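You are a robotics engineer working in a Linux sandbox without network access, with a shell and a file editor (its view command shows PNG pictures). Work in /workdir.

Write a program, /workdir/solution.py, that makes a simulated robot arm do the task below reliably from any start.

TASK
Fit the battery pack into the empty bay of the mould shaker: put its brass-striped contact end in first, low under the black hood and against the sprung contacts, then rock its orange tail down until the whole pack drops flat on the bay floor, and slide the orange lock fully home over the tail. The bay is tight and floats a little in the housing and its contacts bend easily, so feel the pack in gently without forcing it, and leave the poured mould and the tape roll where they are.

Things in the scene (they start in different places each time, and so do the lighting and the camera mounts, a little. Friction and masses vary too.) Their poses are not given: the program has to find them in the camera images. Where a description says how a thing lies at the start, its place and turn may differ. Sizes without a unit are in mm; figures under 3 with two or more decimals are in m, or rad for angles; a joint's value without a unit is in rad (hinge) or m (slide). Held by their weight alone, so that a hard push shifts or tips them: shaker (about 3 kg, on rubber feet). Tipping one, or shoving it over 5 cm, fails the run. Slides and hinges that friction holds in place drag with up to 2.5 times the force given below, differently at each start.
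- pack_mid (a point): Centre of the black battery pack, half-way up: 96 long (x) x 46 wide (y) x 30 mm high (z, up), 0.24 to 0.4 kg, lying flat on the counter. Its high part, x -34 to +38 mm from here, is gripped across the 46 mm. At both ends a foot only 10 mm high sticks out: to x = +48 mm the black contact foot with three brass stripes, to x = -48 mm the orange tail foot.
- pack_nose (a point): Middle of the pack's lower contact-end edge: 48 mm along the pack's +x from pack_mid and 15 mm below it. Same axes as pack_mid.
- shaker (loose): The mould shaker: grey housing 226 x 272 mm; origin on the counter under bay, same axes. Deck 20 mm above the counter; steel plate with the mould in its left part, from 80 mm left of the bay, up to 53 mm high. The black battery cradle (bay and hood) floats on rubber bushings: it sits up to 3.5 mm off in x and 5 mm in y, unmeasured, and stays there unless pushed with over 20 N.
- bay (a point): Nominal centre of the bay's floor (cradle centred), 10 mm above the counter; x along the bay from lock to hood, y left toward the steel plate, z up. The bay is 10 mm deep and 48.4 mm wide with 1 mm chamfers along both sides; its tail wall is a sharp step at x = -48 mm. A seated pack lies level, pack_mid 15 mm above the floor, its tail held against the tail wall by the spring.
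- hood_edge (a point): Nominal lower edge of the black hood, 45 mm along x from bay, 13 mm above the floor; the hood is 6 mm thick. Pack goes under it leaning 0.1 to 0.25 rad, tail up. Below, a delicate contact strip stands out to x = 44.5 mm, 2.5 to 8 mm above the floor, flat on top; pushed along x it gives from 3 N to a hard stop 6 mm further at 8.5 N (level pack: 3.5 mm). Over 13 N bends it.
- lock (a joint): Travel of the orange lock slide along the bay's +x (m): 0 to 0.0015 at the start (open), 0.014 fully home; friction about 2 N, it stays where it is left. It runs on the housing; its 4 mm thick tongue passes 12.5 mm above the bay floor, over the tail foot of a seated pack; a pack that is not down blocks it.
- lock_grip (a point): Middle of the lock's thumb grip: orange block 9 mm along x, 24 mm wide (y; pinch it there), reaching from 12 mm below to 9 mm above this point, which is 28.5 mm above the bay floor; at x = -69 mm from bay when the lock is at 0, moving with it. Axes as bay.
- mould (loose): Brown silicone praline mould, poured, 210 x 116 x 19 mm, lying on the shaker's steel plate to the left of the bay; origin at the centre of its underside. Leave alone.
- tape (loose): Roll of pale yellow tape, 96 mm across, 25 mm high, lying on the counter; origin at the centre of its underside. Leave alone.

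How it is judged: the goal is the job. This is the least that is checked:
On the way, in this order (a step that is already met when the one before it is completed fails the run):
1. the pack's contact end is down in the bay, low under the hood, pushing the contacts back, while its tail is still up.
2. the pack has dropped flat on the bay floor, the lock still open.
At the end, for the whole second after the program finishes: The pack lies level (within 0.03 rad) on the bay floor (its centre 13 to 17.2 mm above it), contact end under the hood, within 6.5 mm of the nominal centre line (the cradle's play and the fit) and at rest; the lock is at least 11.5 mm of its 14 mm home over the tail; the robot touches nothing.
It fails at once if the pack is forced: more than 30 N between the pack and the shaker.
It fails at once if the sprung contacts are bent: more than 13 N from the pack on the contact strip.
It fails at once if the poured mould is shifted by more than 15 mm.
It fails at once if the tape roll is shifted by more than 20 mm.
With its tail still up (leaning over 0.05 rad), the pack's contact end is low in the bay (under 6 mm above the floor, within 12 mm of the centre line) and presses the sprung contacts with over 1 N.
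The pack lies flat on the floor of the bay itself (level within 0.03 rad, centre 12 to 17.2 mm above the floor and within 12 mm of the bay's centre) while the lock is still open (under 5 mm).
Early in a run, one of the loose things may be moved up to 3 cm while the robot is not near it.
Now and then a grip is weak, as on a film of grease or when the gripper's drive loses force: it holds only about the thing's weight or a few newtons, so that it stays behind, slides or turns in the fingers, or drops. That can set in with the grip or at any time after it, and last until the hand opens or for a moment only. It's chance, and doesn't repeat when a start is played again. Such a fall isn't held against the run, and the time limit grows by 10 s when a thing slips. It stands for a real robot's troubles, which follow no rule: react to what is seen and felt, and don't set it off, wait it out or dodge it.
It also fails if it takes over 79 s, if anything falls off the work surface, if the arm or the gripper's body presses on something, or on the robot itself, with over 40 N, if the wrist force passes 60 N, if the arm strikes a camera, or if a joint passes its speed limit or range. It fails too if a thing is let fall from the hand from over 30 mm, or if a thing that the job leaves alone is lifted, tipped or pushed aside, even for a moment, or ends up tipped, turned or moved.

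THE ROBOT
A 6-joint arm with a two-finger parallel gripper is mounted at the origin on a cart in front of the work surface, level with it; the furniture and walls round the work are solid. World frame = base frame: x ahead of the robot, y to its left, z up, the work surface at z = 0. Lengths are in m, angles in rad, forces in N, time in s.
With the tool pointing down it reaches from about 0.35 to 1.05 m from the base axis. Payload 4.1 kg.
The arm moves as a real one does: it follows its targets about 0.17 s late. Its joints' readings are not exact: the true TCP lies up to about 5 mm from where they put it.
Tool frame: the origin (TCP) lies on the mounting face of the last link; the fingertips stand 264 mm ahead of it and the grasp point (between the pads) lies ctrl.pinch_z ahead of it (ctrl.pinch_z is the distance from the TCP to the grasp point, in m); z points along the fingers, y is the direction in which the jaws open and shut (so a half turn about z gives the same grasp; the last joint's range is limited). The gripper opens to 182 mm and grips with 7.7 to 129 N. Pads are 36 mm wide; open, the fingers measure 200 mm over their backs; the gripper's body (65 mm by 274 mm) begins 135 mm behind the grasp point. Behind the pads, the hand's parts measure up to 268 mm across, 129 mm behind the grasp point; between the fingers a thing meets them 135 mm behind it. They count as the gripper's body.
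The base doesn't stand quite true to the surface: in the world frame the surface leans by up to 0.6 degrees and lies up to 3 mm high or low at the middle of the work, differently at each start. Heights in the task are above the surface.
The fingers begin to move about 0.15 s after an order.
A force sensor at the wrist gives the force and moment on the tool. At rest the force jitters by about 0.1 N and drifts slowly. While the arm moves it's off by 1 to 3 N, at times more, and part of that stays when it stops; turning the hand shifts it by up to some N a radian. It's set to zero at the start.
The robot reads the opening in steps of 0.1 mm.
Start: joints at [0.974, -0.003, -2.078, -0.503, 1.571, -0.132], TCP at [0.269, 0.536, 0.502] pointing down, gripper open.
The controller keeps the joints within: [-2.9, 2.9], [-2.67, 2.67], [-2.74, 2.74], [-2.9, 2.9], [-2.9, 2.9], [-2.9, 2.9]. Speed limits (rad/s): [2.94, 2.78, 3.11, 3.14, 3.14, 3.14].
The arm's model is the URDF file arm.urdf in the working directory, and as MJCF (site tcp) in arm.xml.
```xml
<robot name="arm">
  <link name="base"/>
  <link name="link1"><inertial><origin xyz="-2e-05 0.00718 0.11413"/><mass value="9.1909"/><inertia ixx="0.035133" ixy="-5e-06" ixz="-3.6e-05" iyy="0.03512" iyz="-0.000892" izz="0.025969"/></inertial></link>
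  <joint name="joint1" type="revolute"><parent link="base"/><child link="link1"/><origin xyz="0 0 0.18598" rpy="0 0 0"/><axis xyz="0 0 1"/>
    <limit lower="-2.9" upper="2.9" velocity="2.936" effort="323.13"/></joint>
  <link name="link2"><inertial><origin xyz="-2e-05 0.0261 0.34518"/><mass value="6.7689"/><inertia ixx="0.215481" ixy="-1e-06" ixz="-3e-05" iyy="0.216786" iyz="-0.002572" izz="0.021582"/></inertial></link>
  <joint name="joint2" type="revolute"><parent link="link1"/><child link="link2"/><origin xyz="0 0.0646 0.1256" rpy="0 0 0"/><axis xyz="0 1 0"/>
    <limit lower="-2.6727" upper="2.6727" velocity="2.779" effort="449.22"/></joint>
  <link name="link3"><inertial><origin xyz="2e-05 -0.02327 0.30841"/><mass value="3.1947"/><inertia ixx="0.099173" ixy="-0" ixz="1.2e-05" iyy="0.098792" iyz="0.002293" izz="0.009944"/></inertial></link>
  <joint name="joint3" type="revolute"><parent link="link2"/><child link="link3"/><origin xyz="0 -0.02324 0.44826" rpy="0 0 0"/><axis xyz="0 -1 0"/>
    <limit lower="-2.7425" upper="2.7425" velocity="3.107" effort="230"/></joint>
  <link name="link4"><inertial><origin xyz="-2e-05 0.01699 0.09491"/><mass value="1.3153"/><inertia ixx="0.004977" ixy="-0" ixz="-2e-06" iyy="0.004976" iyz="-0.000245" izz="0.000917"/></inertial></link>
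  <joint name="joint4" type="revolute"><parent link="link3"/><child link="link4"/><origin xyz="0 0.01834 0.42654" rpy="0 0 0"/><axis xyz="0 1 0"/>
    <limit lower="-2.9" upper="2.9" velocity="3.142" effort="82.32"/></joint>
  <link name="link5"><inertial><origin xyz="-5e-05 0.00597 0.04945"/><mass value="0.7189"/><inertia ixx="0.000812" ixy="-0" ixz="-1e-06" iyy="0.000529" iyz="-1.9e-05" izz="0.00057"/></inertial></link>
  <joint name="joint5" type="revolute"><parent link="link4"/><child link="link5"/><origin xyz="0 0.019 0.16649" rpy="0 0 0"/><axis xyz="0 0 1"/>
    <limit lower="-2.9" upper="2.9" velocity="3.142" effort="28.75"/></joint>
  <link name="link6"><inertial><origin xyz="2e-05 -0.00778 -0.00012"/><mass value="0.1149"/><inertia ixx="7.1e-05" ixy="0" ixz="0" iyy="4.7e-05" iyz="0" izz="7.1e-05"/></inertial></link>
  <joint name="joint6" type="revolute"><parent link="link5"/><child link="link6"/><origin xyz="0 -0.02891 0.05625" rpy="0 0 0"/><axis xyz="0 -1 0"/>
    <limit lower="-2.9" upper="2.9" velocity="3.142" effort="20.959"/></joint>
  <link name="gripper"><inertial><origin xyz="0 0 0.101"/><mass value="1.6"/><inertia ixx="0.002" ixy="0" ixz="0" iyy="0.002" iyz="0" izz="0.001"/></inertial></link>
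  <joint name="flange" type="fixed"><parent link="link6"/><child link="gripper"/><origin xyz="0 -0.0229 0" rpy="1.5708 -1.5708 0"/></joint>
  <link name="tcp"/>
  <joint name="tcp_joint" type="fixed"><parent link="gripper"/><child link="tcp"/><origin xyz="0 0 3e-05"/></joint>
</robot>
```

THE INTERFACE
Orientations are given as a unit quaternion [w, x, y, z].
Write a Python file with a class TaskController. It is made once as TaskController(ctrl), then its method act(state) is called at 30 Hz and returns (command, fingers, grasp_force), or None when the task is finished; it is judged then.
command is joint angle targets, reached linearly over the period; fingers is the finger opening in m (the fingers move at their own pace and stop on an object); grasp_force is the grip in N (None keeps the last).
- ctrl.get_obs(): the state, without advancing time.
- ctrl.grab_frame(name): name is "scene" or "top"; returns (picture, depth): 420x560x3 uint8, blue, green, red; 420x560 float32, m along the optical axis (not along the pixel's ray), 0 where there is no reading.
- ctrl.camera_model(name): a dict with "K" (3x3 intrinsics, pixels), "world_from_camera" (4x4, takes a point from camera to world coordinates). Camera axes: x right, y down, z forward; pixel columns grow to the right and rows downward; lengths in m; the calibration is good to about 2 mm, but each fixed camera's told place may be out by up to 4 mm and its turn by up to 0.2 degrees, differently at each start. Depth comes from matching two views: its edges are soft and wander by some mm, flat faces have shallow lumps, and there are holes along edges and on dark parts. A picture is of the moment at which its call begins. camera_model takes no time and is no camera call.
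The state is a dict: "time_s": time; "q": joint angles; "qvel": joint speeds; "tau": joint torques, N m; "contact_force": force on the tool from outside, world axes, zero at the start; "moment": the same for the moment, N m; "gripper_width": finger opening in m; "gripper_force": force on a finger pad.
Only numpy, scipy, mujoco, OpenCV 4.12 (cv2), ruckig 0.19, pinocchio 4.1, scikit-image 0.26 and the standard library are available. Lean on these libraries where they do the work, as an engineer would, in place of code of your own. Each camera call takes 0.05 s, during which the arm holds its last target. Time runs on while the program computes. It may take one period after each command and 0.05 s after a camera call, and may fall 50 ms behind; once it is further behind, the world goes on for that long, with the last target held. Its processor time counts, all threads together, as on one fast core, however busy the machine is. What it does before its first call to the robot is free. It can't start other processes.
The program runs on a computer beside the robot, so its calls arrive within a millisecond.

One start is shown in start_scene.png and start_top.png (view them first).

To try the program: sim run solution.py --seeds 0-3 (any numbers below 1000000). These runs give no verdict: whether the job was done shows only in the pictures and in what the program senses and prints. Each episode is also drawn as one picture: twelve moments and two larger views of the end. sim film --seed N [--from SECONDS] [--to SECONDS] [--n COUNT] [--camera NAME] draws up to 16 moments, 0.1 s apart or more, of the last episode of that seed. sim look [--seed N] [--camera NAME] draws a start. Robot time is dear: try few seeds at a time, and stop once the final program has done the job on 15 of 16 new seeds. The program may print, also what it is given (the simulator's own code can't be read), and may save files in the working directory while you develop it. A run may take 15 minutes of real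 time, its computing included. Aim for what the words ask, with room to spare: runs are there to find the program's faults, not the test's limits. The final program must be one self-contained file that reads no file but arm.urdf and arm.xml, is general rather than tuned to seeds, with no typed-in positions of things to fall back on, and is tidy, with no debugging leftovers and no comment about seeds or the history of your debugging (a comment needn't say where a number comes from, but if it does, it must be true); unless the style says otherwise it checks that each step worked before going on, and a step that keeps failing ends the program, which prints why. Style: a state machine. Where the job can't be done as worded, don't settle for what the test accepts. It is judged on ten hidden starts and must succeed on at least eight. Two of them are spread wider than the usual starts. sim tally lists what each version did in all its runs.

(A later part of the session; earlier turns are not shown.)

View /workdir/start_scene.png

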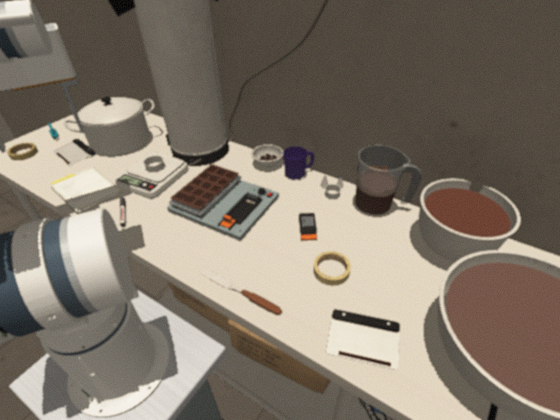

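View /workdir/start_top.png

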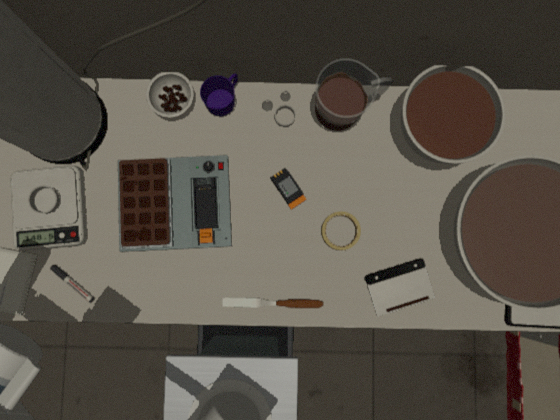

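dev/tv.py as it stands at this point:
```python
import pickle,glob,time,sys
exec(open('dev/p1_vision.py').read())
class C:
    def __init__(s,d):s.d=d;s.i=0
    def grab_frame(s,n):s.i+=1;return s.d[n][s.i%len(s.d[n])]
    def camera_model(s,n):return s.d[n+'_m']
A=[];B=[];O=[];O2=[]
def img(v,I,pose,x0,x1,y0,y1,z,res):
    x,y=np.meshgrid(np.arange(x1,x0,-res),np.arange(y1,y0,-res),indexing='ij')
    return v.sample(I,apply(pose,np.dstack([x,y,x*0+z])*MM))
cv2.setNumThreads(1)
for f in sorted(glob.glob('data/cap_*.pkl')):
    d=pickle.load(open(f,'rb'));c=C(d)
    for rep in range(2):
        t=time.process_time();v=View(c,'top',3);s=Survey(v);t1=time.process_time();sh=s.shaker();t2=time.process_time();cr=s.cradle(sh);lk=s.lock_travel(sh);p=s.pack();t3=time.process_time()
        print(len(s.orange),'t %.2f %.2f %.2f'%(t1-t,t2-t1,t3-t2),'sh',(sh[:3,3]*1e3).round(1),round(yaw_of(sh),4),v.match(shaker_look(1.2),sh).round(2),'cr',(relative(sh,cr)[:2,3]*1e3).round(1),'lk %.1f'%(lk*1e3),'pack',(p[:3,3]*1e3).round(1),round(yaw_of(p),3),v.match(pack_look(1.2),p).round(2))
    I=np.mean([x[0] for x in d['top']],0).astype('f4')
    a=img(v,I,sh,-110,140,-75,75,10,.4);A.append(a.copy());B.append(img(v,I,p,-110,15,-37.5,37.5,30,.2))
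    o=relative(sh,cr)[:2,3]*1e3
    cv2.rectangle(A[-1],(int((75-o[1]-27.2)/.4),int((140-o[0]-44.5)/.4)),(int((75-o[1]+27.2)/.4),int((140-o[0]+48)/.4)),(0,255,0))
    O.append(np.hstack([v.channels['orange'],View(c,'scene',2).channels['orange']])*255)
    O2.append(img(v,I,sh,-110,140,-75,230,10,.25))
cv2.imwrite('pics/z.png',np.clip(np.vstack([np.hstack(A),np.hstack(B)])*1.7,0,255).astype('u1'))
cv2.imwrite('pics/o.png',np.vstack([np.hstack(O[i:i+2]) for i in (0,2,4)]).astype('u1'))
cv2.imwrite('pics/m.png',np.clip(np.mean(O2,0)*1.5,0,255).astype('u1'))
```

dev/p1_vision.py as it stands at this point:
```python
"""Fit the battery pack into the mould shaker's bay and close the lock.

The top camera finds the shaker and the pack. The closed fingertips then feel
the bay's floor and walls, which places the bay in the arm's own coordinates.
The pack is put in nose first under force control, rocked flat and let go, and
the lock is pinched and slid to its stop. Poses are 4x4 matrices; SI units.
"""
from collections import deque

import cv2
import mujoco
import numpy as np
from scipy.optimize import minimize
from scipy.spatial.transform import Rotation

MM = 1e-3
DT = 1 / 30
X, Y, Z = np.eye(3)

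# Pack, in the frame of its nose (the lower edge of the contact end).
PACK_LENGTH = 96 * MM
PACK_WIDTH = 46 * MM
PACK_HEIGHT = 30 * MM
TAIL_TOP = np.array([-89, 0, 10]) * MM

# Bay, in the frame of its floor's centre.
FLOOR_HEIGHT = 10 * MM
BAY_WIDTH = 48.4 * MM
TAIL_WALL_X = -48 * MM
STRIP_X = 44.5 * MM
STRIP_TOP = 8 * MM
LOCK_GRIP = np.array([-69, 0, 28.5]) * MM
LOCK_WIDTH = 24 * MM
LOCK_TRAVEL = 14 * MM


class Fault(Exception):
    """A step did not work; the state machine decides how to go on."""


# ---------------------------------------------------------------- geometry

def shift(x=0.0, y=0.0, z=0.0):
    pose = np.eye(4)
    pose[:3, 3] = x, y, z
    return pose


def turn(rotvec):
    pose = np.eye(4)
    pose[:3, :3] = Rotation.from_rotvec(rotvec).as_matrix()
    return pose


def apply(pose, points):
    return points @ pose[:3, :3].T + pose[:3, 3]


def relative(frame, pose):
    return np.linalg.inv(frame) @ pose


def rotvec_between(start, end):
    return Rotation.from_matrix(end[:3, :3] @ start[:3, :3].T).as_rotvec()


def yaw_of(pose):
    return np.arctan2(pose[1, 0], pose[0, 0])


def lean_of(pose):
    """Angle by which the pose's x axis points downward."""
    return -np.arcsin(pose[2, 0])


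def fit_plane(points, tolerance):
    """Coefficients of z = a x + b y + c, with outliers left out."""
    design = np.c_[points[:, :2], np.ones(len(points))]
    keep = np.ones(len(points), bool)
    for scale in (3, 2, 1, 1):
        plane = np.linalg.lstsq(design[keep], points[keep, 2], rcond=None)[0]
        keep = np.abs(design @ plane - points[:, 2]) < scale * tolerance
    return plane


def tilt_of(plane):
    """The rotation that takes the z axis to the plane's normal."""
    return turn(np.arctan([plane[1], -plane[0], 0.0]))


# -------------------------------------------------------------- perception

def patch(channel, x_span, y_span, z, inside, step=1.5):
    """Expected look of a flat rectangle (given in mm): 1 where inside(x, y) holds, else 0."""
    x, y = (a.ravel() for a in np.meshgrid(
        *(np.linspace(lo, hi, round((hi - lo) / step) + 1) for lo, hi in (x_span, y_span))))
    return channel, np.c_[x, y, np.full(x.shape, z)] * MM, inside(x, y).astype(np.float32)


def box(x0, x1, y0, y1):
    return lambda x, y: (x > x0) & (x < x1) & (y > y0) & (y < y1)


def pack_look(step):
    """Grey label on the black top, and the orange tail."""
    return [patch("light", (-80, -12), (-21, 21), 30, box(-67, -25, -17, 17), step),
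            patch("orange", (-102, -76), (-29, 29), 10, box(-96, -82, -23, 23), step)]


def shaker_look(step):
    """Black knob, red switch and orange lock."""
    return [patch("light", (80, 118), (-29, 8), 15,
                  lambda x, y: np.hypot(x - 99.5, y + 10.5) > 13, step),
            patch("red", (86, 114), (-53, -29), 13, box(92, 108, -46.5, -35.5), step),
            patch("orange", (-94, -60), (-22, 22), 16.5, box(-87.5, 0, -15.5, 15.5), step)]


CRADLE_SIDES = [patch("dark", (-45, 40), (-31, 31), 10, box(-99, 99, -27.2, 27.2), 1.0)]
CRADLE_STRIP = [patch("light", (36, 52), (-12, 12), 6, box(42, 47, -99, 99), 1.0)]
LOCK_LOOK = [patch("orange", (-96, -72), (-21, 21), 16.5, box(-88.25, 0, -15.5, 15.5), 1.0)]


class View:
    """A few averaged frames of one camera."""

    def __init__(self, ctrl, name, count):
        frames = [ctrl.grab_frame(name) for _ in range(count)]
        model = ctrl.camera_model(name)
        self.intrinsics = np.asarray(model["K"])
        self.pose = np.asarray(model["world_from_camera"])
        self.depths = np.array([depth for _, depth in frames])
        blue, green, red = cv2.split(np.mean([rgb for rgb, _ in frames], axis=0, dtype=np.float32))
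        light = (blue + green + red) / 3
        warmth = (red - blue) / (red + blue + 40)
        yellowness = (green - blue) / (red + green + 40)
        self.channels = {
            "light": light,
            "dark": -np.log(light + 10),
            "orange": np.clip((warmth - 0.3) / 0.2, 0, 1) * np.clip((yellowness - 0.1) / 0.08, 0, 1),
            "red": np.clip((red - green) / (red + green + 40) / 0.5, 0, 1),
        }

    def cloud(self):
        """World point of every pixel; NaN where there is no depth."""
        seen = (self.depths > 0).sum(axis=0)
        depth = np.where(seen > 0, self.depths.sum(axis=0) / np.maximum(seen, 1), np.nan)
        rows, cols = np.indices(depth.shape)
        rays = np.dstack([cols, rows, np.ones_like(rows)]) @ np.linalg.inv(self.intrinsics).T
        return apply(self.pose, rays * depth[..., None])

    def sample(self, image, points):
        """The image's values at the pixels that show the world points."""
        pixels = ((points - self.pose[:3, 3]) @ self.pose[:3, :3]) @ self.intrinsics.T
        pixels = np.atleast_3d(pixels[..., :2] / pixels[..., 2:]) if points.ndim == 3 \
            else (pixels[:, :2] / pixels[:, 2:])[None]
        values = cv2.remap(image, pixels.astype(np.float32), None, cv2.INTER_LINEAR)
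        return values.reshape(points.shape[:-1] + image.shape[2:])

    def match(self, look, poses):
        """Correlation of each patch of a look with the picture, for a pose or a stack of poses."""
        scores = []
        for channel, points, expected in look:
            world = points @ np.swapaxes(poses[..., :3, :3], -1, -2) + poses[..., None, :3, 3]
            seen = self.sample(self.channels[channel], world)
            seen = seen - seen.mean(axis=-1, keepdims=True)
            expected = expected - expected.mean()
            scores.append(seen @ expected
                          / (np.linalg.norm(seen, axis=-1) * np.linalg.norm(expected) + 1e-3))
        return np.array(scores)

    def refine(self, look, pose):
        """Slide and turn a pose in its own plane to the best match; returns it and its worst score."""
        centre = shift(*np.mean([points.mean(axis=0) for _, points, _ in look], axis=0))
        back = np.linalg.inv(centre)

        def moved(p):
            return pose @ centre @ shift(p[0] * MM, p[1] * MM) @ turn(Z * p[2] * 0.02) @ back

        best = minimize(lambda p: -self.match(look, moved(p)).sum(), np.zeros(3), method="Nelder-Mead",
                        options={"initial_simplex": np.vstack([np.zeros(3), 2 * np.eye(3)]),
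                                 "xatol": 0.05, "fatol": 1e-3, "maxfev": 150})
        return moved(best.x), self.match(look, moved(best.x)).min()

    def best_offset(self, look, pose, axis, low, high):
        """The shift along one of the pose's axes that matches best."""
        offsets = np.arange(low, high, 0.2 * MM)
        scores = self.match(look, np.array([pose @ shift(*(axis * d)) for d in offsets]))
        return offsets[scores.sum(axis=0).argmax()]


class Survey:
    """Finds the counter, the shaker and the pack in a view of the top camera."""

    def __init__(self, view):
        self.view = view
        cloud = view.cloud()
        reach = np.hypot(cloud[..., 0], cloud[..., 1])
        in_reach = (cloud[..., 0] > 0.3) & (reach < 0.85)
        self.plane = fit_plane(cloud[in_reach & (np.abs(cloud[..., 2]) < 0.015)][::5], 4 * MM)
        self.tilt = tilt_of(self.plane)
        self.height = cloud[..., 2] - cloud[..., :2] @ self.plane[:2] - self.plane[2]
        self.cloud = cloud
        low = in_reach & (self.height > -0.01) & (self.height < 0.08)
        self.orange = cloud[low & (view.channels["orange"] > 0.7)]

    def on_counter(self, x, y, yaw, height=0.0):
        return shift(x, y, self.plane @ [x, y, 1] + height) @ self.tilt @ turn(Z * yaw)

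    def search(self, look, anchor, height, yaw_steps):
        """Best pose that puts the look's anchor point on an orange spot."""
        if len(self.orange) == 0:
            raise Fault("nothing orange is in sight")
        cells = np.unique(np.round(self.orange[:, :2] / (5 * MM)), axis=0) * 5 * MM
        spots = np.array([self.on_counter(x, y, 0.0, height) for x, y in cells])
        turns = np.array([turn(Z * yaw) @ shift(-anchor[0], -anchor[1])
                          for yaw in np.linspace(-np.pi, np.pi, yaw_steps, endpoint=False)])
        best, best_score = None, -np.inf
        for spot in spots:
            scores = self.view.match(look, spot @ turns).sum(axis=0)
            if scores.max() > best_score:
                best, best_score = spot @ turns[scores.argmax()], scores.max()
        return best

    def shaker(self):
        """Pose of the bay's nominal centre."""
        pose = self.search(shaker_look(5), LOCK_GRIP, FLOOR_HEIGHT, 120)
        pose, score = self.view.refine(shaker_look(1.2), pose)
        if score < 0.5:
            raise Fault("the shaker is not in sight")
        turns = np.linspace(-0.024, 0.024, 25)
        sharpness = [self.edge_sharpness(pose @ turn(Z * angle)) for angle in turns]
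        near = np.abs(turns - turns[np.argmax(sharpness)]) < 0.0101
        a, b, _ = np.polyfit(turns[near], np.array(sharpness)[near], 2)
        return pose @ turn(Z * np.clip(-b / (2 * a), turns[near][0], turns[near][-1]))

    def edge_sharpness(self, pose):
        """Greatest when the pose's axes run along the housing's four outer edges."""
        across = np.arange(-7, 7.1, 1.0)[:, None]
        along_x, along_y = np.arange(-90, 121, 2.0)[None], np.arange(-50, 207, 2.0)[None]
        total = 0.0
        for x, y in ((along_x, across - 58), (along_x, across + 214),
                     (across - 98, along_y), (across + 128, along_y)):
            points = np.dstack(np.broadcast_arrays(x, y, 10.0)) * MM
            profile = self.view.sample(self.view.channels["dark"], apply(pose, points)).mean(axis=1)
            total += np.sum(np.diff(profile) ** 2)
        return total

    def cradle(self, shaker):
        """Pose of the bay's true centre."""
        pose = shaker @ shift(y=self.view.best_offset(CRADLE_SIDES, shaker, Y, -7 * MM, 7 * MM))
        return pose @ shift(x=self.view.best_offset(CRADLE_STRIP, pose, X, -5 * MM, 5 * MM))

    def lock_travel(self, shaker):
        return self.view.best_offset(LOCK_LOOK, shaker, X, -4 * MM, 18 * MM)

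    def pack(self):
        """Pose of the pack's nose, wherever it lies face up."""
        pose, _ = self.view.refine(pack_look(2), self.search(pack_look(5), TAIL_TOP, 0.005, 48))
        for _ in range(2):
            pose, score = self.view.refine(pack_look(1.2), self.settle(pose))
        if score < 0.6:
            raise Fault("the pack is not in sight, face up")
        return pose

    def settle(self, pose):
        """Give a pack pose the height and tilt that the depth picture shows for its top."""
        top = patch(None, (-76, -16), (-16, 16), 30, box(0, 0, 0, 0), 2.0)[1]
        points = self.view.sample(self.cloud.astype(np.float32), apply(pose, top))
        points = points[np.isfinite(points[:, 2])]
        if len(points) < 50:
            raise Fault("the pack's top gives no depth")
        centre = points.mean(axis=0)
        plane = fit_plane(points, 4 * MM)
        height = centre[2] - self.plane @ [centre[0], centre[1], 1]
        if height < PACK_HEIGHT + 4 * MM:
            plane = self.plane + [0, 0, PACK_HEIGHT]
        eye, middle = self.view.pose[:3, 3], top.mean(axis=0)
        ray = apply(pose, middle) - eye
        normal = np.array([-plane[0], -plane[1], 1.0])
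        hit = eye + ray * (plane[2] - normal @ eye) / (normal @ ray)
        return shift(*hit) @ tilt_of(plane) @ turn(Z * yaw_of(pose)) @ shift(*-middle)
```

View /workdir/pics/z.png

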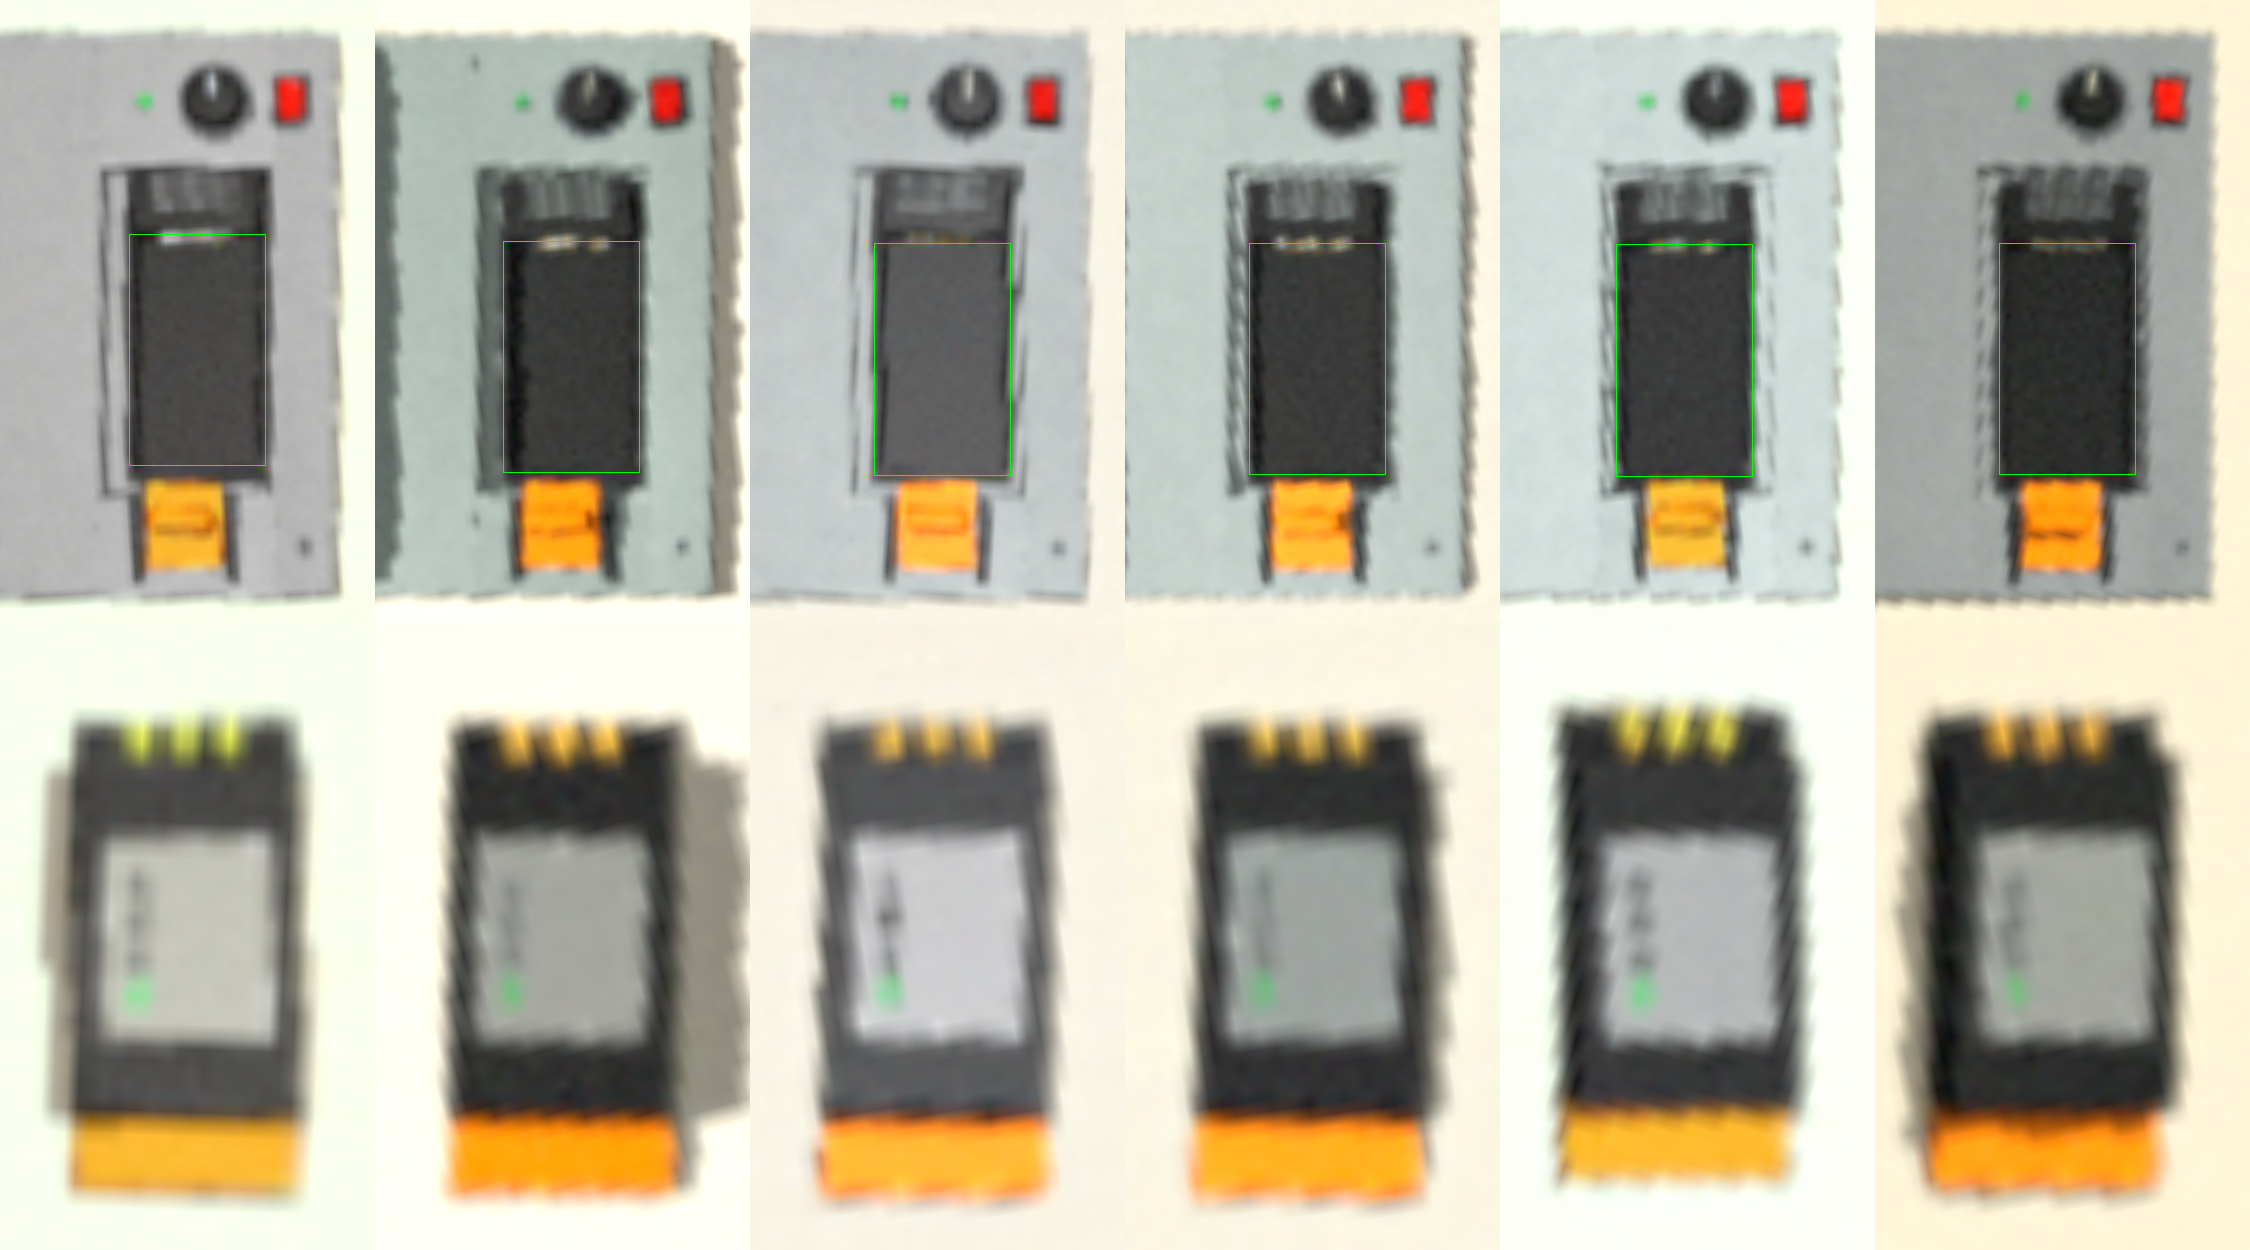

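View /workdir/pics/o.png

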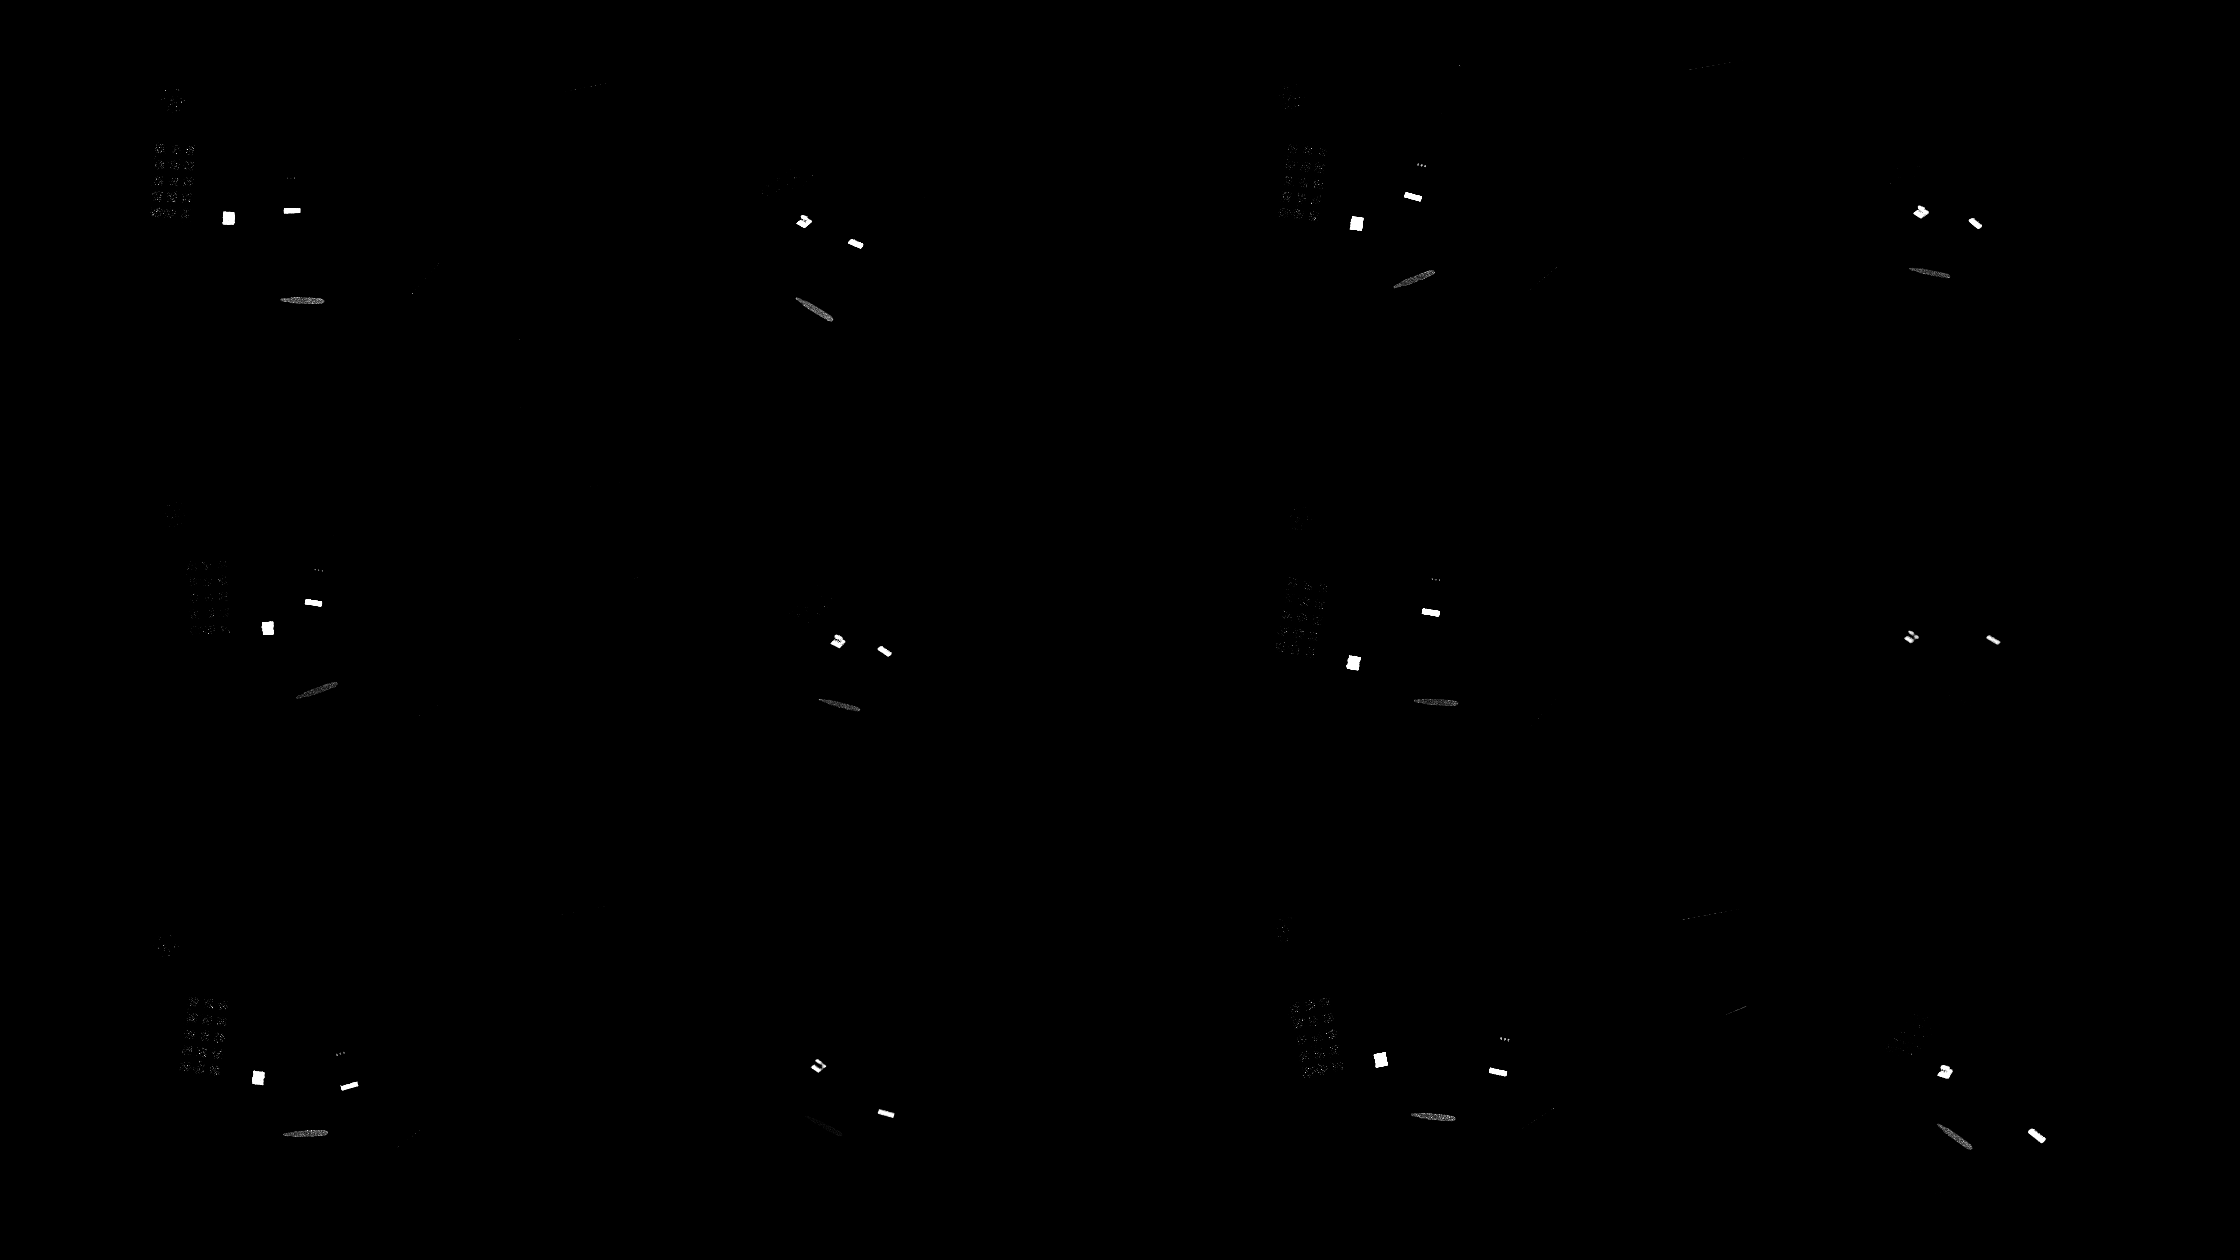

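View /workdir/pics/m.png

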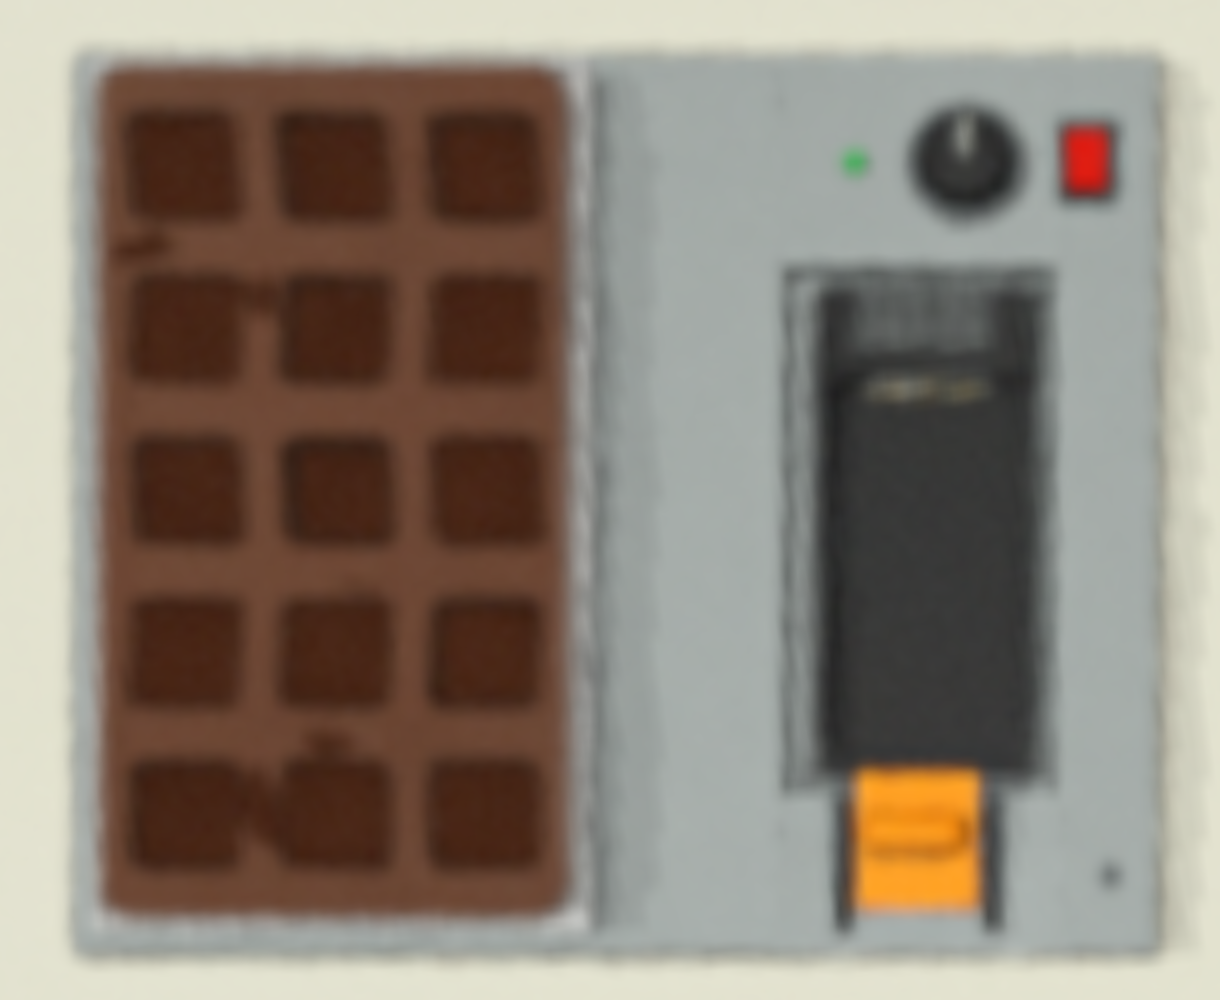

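```bash
cd /workdir; python - <<'E'
s=open('dev/p1_vision.py').read()
s=s.replace('(80, 118), (-29, 8), 15','(81, 119), (-29, 8), 15').replace('x - 99.5','x - 100.5').replace('(86, 114), (-53, -29), 13, box(92, 108,','(87, 115), (-53, -29), 13, box(93, 109,').replace('(-94, -60), (-22, 22), 16.5, box(-87.5','(-93, -59), (-22, 22), 16.5, box(-85.5')
s=s.replace('(-96, -72), (-21, 21), 16.5, box(-88.25','(-94, -70), (-21, 21), 16.5, box(-86.25')
s=s.replace('across - 58','across - 60').replace('across + 214','across + 212').replace('np.arange(-50, 207','np.arange(-52, 205')
s=s.replace('patch("light", (36, 52)','patch("brass", (36, 52)').replace('''            "dark":''','''            "brass": red + green - 1.6 * blue,
            "dark":''')
s=s.replace('''        self.orange = cloud[low & (view.channels["orange"] > 0.7)]''','''        orange = cv2.erode(view.channels["orange"], np.ones((2, 2), np.uint8)) > 0.7
        self.orange = cloud[low & orange]''')
open('dev/p1_vision.py','w').write(s)
E
python dev/tv.py
cat > dev/exp1.py <<'E'
class Arm:
    def __init__(s):
        s.model=mujoco.MjModel.from_xml_path('arm.xml');s.data=mujoco.MjData(s.model)
        s.tool=turn(Y*np.pi)@shift(z=-0.264)
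        s.tool=shift(z=0.264)@turn(Y*np.pi)
    def fk(s,q):
        s.data.qpos[:]=q;mujoco.mj_kinematics(s.model,s.data);T=np.eye(4)
        T[:3,:3]=s.data.site_xmat[0].reshape(3,3);T[:3,3]=s.data.site_xpos[0];return T@s.tool
    def ik(s,pose,q):
        q=q.copy();J=np.zeros((6,6))
        for _ in range(10):
            T=s.fk(q);e=np.r_[pose[:3,3]-T[:3,3],rotvec_between(T,pose)]
            if np.linalg.norm(e)<1e-6:break
            mujoco.mj_comPos(s.model,s.data);mujoco.mj_jac(s.model,s.data,J[:3],J[3:],T[:3,3],s.model.site_bodyid[0])
            q+=np.linalg.solve(J,e)
        return q
import pickle
class TaskController:
    def __init__(s,ctrl):
        s.c=ctrl;s.arm=Arm();s.g=s.run();s.log=[];s.w=0.0;s.f=20;s.tag='';s.q=None
    def act(s,st):
        s.st=st
        if s.q is None:s.q=st['q'].copy();s.pose=s.arm.fk(s.q);print(s.pose)
        try:next(s.g)
        except StopIteration:
            pickle.dump((s.log,s.bay),open('data/exp1.pkl','wb'));return None
        s.log.append((st,s.pose.copy(),s.arm.fk(st['q']),s.tag))
        return s.q,s.w,s.f
    def go(s,p):
        s.pose=p;s.q=s.arm.ik(p,s.q);yield
    def move(s,p,T):
        a=s.pose.copy();r=rotvec_between(a,p);n=int(T/DT)
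        for i in range(1,n+1):
            u=i/n;u=u**3*(10-15*u+6*u*u);P=turn(r*u)@a;P[:3,3]=a[:3,3]+u*(p[:3,3]-a[:3,3]);yield from s.go(P)
    def wait(s,T):
        for i in range(int(T/DT)):yield
    def touch(s,d,v,L,th=3.5):
        s.tag='t%s'%d;D=s.bay[:3,:3]@d;f0=s.st['contact_force'].copy()
        for i in range(int(L/v/DT)):
            yield from s.go(shift(*(D*v*DT))@s.pose)
            if -(s.st['contact_force']-f0)@D>th:break
        s.tag='hold';yield from s.wait(.5)
        s.tag='back';yield from s.move(shift(*(-D*.003))@s.pose,.8);yield from s.wait(.3)
    def run(s):
        sv=Survey(View(s.c,'top',3));s.bay=sv.cradle(sv.shaker())
        if s.pose[0,0]<-0.3:print('flip')
        yield from s.move(s.bay@shift(-.005,0,.1),2)
        yield from s.move(s.bay@shift(-.005,0,.012),1)
        yield from s.wait(.4)
        yield from s.touch(-Z,.008,.025)
        yield from s.touch(Y,.008,.03)
        yield from s.touch(-Y,.012,.04)
        yield from s.move(s.pose@shift(y=.01),.5);yield from s.wait(.3)
        yield from s.touch(-X,.008,.04)
        yield from s.touch(-X,.003,.01)
        yield from s.move(s.pose@shift(x=.01),.5)
        s.tag='up'
        yield from s.move(s.pose@shift(z=.06),.8);yield from s.wait(.5)
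        s.tag='tilt'
        yield from s.move(s.pose@turn(Y*.25),1.5);yield from s.wait(.5)
        yield from s.move(s.pose@turn(-Y*.25),2.5);yield from s.wait(.5)
        s.tag='open';s.w=.07;yield from s.wait(1.)
E
cat dev/p1_vision.py dev/exp1.py > dev/e.py
python - <<'E'
exec(open('/workdir/dev/e.py').read())
a=Arm();q=np.array([0.974, -0.003, -2.078, -0.503, 1.571, -0.132]);print(a.fk(q).round(3))
for yaw in (-.8,0,.8):
  for p in ((.5,0,.02),(.55,-.35,.02),(.65,.1,.02)):
    Q=q
    s=a.fk(q);e=shift(*p)@turn(Z*yaw);r=rotvec_between(s,e)
    for u in np.linspace(0,1,30):
        P=turn(r*u)@s;P[:3,3]=s[:3,3]+u*(e[:3,3]-s[:3,3]);Q=a.ik(P,Q)
    print(yaw,p,Q.round(2))
E
```

```text
193 t 0.06 0.09 0.09 sh [545.3  21.1   5.1] -0.0708 [0.86 0.92 0.96] cr [ 2.6 -4. ] lk 1.4 pack [ 583.2 -130.8   -6.3] 0.015 [0.9  0.89]
192 t 0.03 0.09 0.09 sh [545.3  21.1   4.9] -0.071 [0.86 0.92 0.96] cr [ 2.6 -4. ] lk 1.4 pack [ 583.2 -130.8   -6.4] 0.018 [0.9  0.89]
209 t 0.03 0.14 0.13 sh [524.7  -1.2  13.7] -0.1433 [0.81 0.91 0.95] cr [ 0.2 -3.6] lk 1.6 pack [ 606.1 -158.2    2.5] -0.297 [0.91 0.89]
210 t 0.03 0.13 0.14 sh [524.7  -1.1  13.8] -0.1433 [0.81 0.9  0.95] cr [ 0.2 -3.8] lk 1.4 pack [ 606.1 -158.3    2.7] -0.298 [0.9  0.89]
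199 t 0.03 0.12 0.12 sh [558.5 -65.4   7.8] 0.04 [0.85 0.93 0.93] cr [ 1.8 -1.8] lk 1.4 pack [ 641.2 -197.8   -1.5] -0.171 [0.92 0.87]
198 t 0.03 0.11 0.08 sh [558.6 -65.4   7.8] 0.0399 [0.85 0.93 0.94] cr [ 2.  -1.8] lk 1.4 pack [ 641.3 -197.7   -1.5] -0.169 [0.91 0.88]
217 t 0.03 0.09 0.08 sh [491.1  13.9  14.4] -0.175 [0.85 0.91 0.95] cr [-0.8 -1.8] lk 1.6 pack [ 637.6 -175.5    3.2] -0.147 [0.92 0.87]
216 t 0.02 0.09 0.08 sh [491.2  13.9  14.5] -0.1751 [0.85 0.91 0.95] cr [-0.8 -2. ] lk 1.6 pack [ 637.7 -175.5    3.3] -0.145 [0.92 0.87]
176 t 0.03 0.09 0.08 sh [511.6 -64.5   9.9] -0.1557 [0.9  0.93 0.91] cr [-1.4  1.6] lk 2.8 pack [ 5.045e+02 -2.555e+02  2.000e-01] 0.245 [0.9 0.9]
176 t 0.03 0.08 0.09 sh [511.9 -64.3  10. ] -0.1547 [0.89 0.92 0.92] cr [-1.6  1.2] lk 2.4 pack [ 5.045e+02 -2.557e+02  3.000e-01] 0.242 [0.9 0.9]
213 t 0.03 0.09 0.11 sh [517.9 -46.7   7.1] 0.1825 [0.88 0.91 0.95] cr [-0.8 -2. ] lk 1.0 pack [ 501.9 -367.6   -3.2] -0.234 [0.91 0.92]
213 t 0.02 0.09 0.08 sh [517.9 -46.7   7.1] 0.1824 [0.88 0.91 0.95] cr [-0.8 -2. ] lk 1.0 pack [ 501.9 -367.3   -3.3] -0.228 [0.92 0.92]
[[-0.448  0.894  0.001  0.269]
 [-0.894 -0.448  0.001  0.536]
 [ 0.001 -0.     1.     0.238]
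 [ 0.     0.     0.     1.   ]]
-0.8 (0.5, 0, 0.02) [-0.16  0.3  -2.51 -1.24  1.57 -2.5 ]
-0.8 (0.55, -0.35, 0.02) [-0.69  0.49 -2.13 -1.05  1.57 -3.03]
-0.8 (0.65, 0.1, 0.02) [ 0.03  0.5  -2.11 -1.04  1.57 -2.31]
0 (0.5, 0, 0.02) [-0.16  0.3  -2.51 -1.24  1.57 -3.3 ]
0 (0.55, -0.35, 0.02) [-0.69  0.49 -2.13 -1.05  1.57 -3.83]
0 (0.65, 0.1, 0.02) [ 0.03  0.5  -2.11 -1.04  1.57 -3.11]
0.8 (0.5, 0, 0.02) [-0.16  0.3  -2.51 -1.24  1.57 -4.1 ]
0.8 (0.55, -0.35, 0.02) [-0.69  0.49 -2.13 -1.05  1.57 -4.63]
0.8 (0.65, 0.1, 0.02) [ 0.03  0.5  -2.11 -1.04  1.57 -3.91]
```

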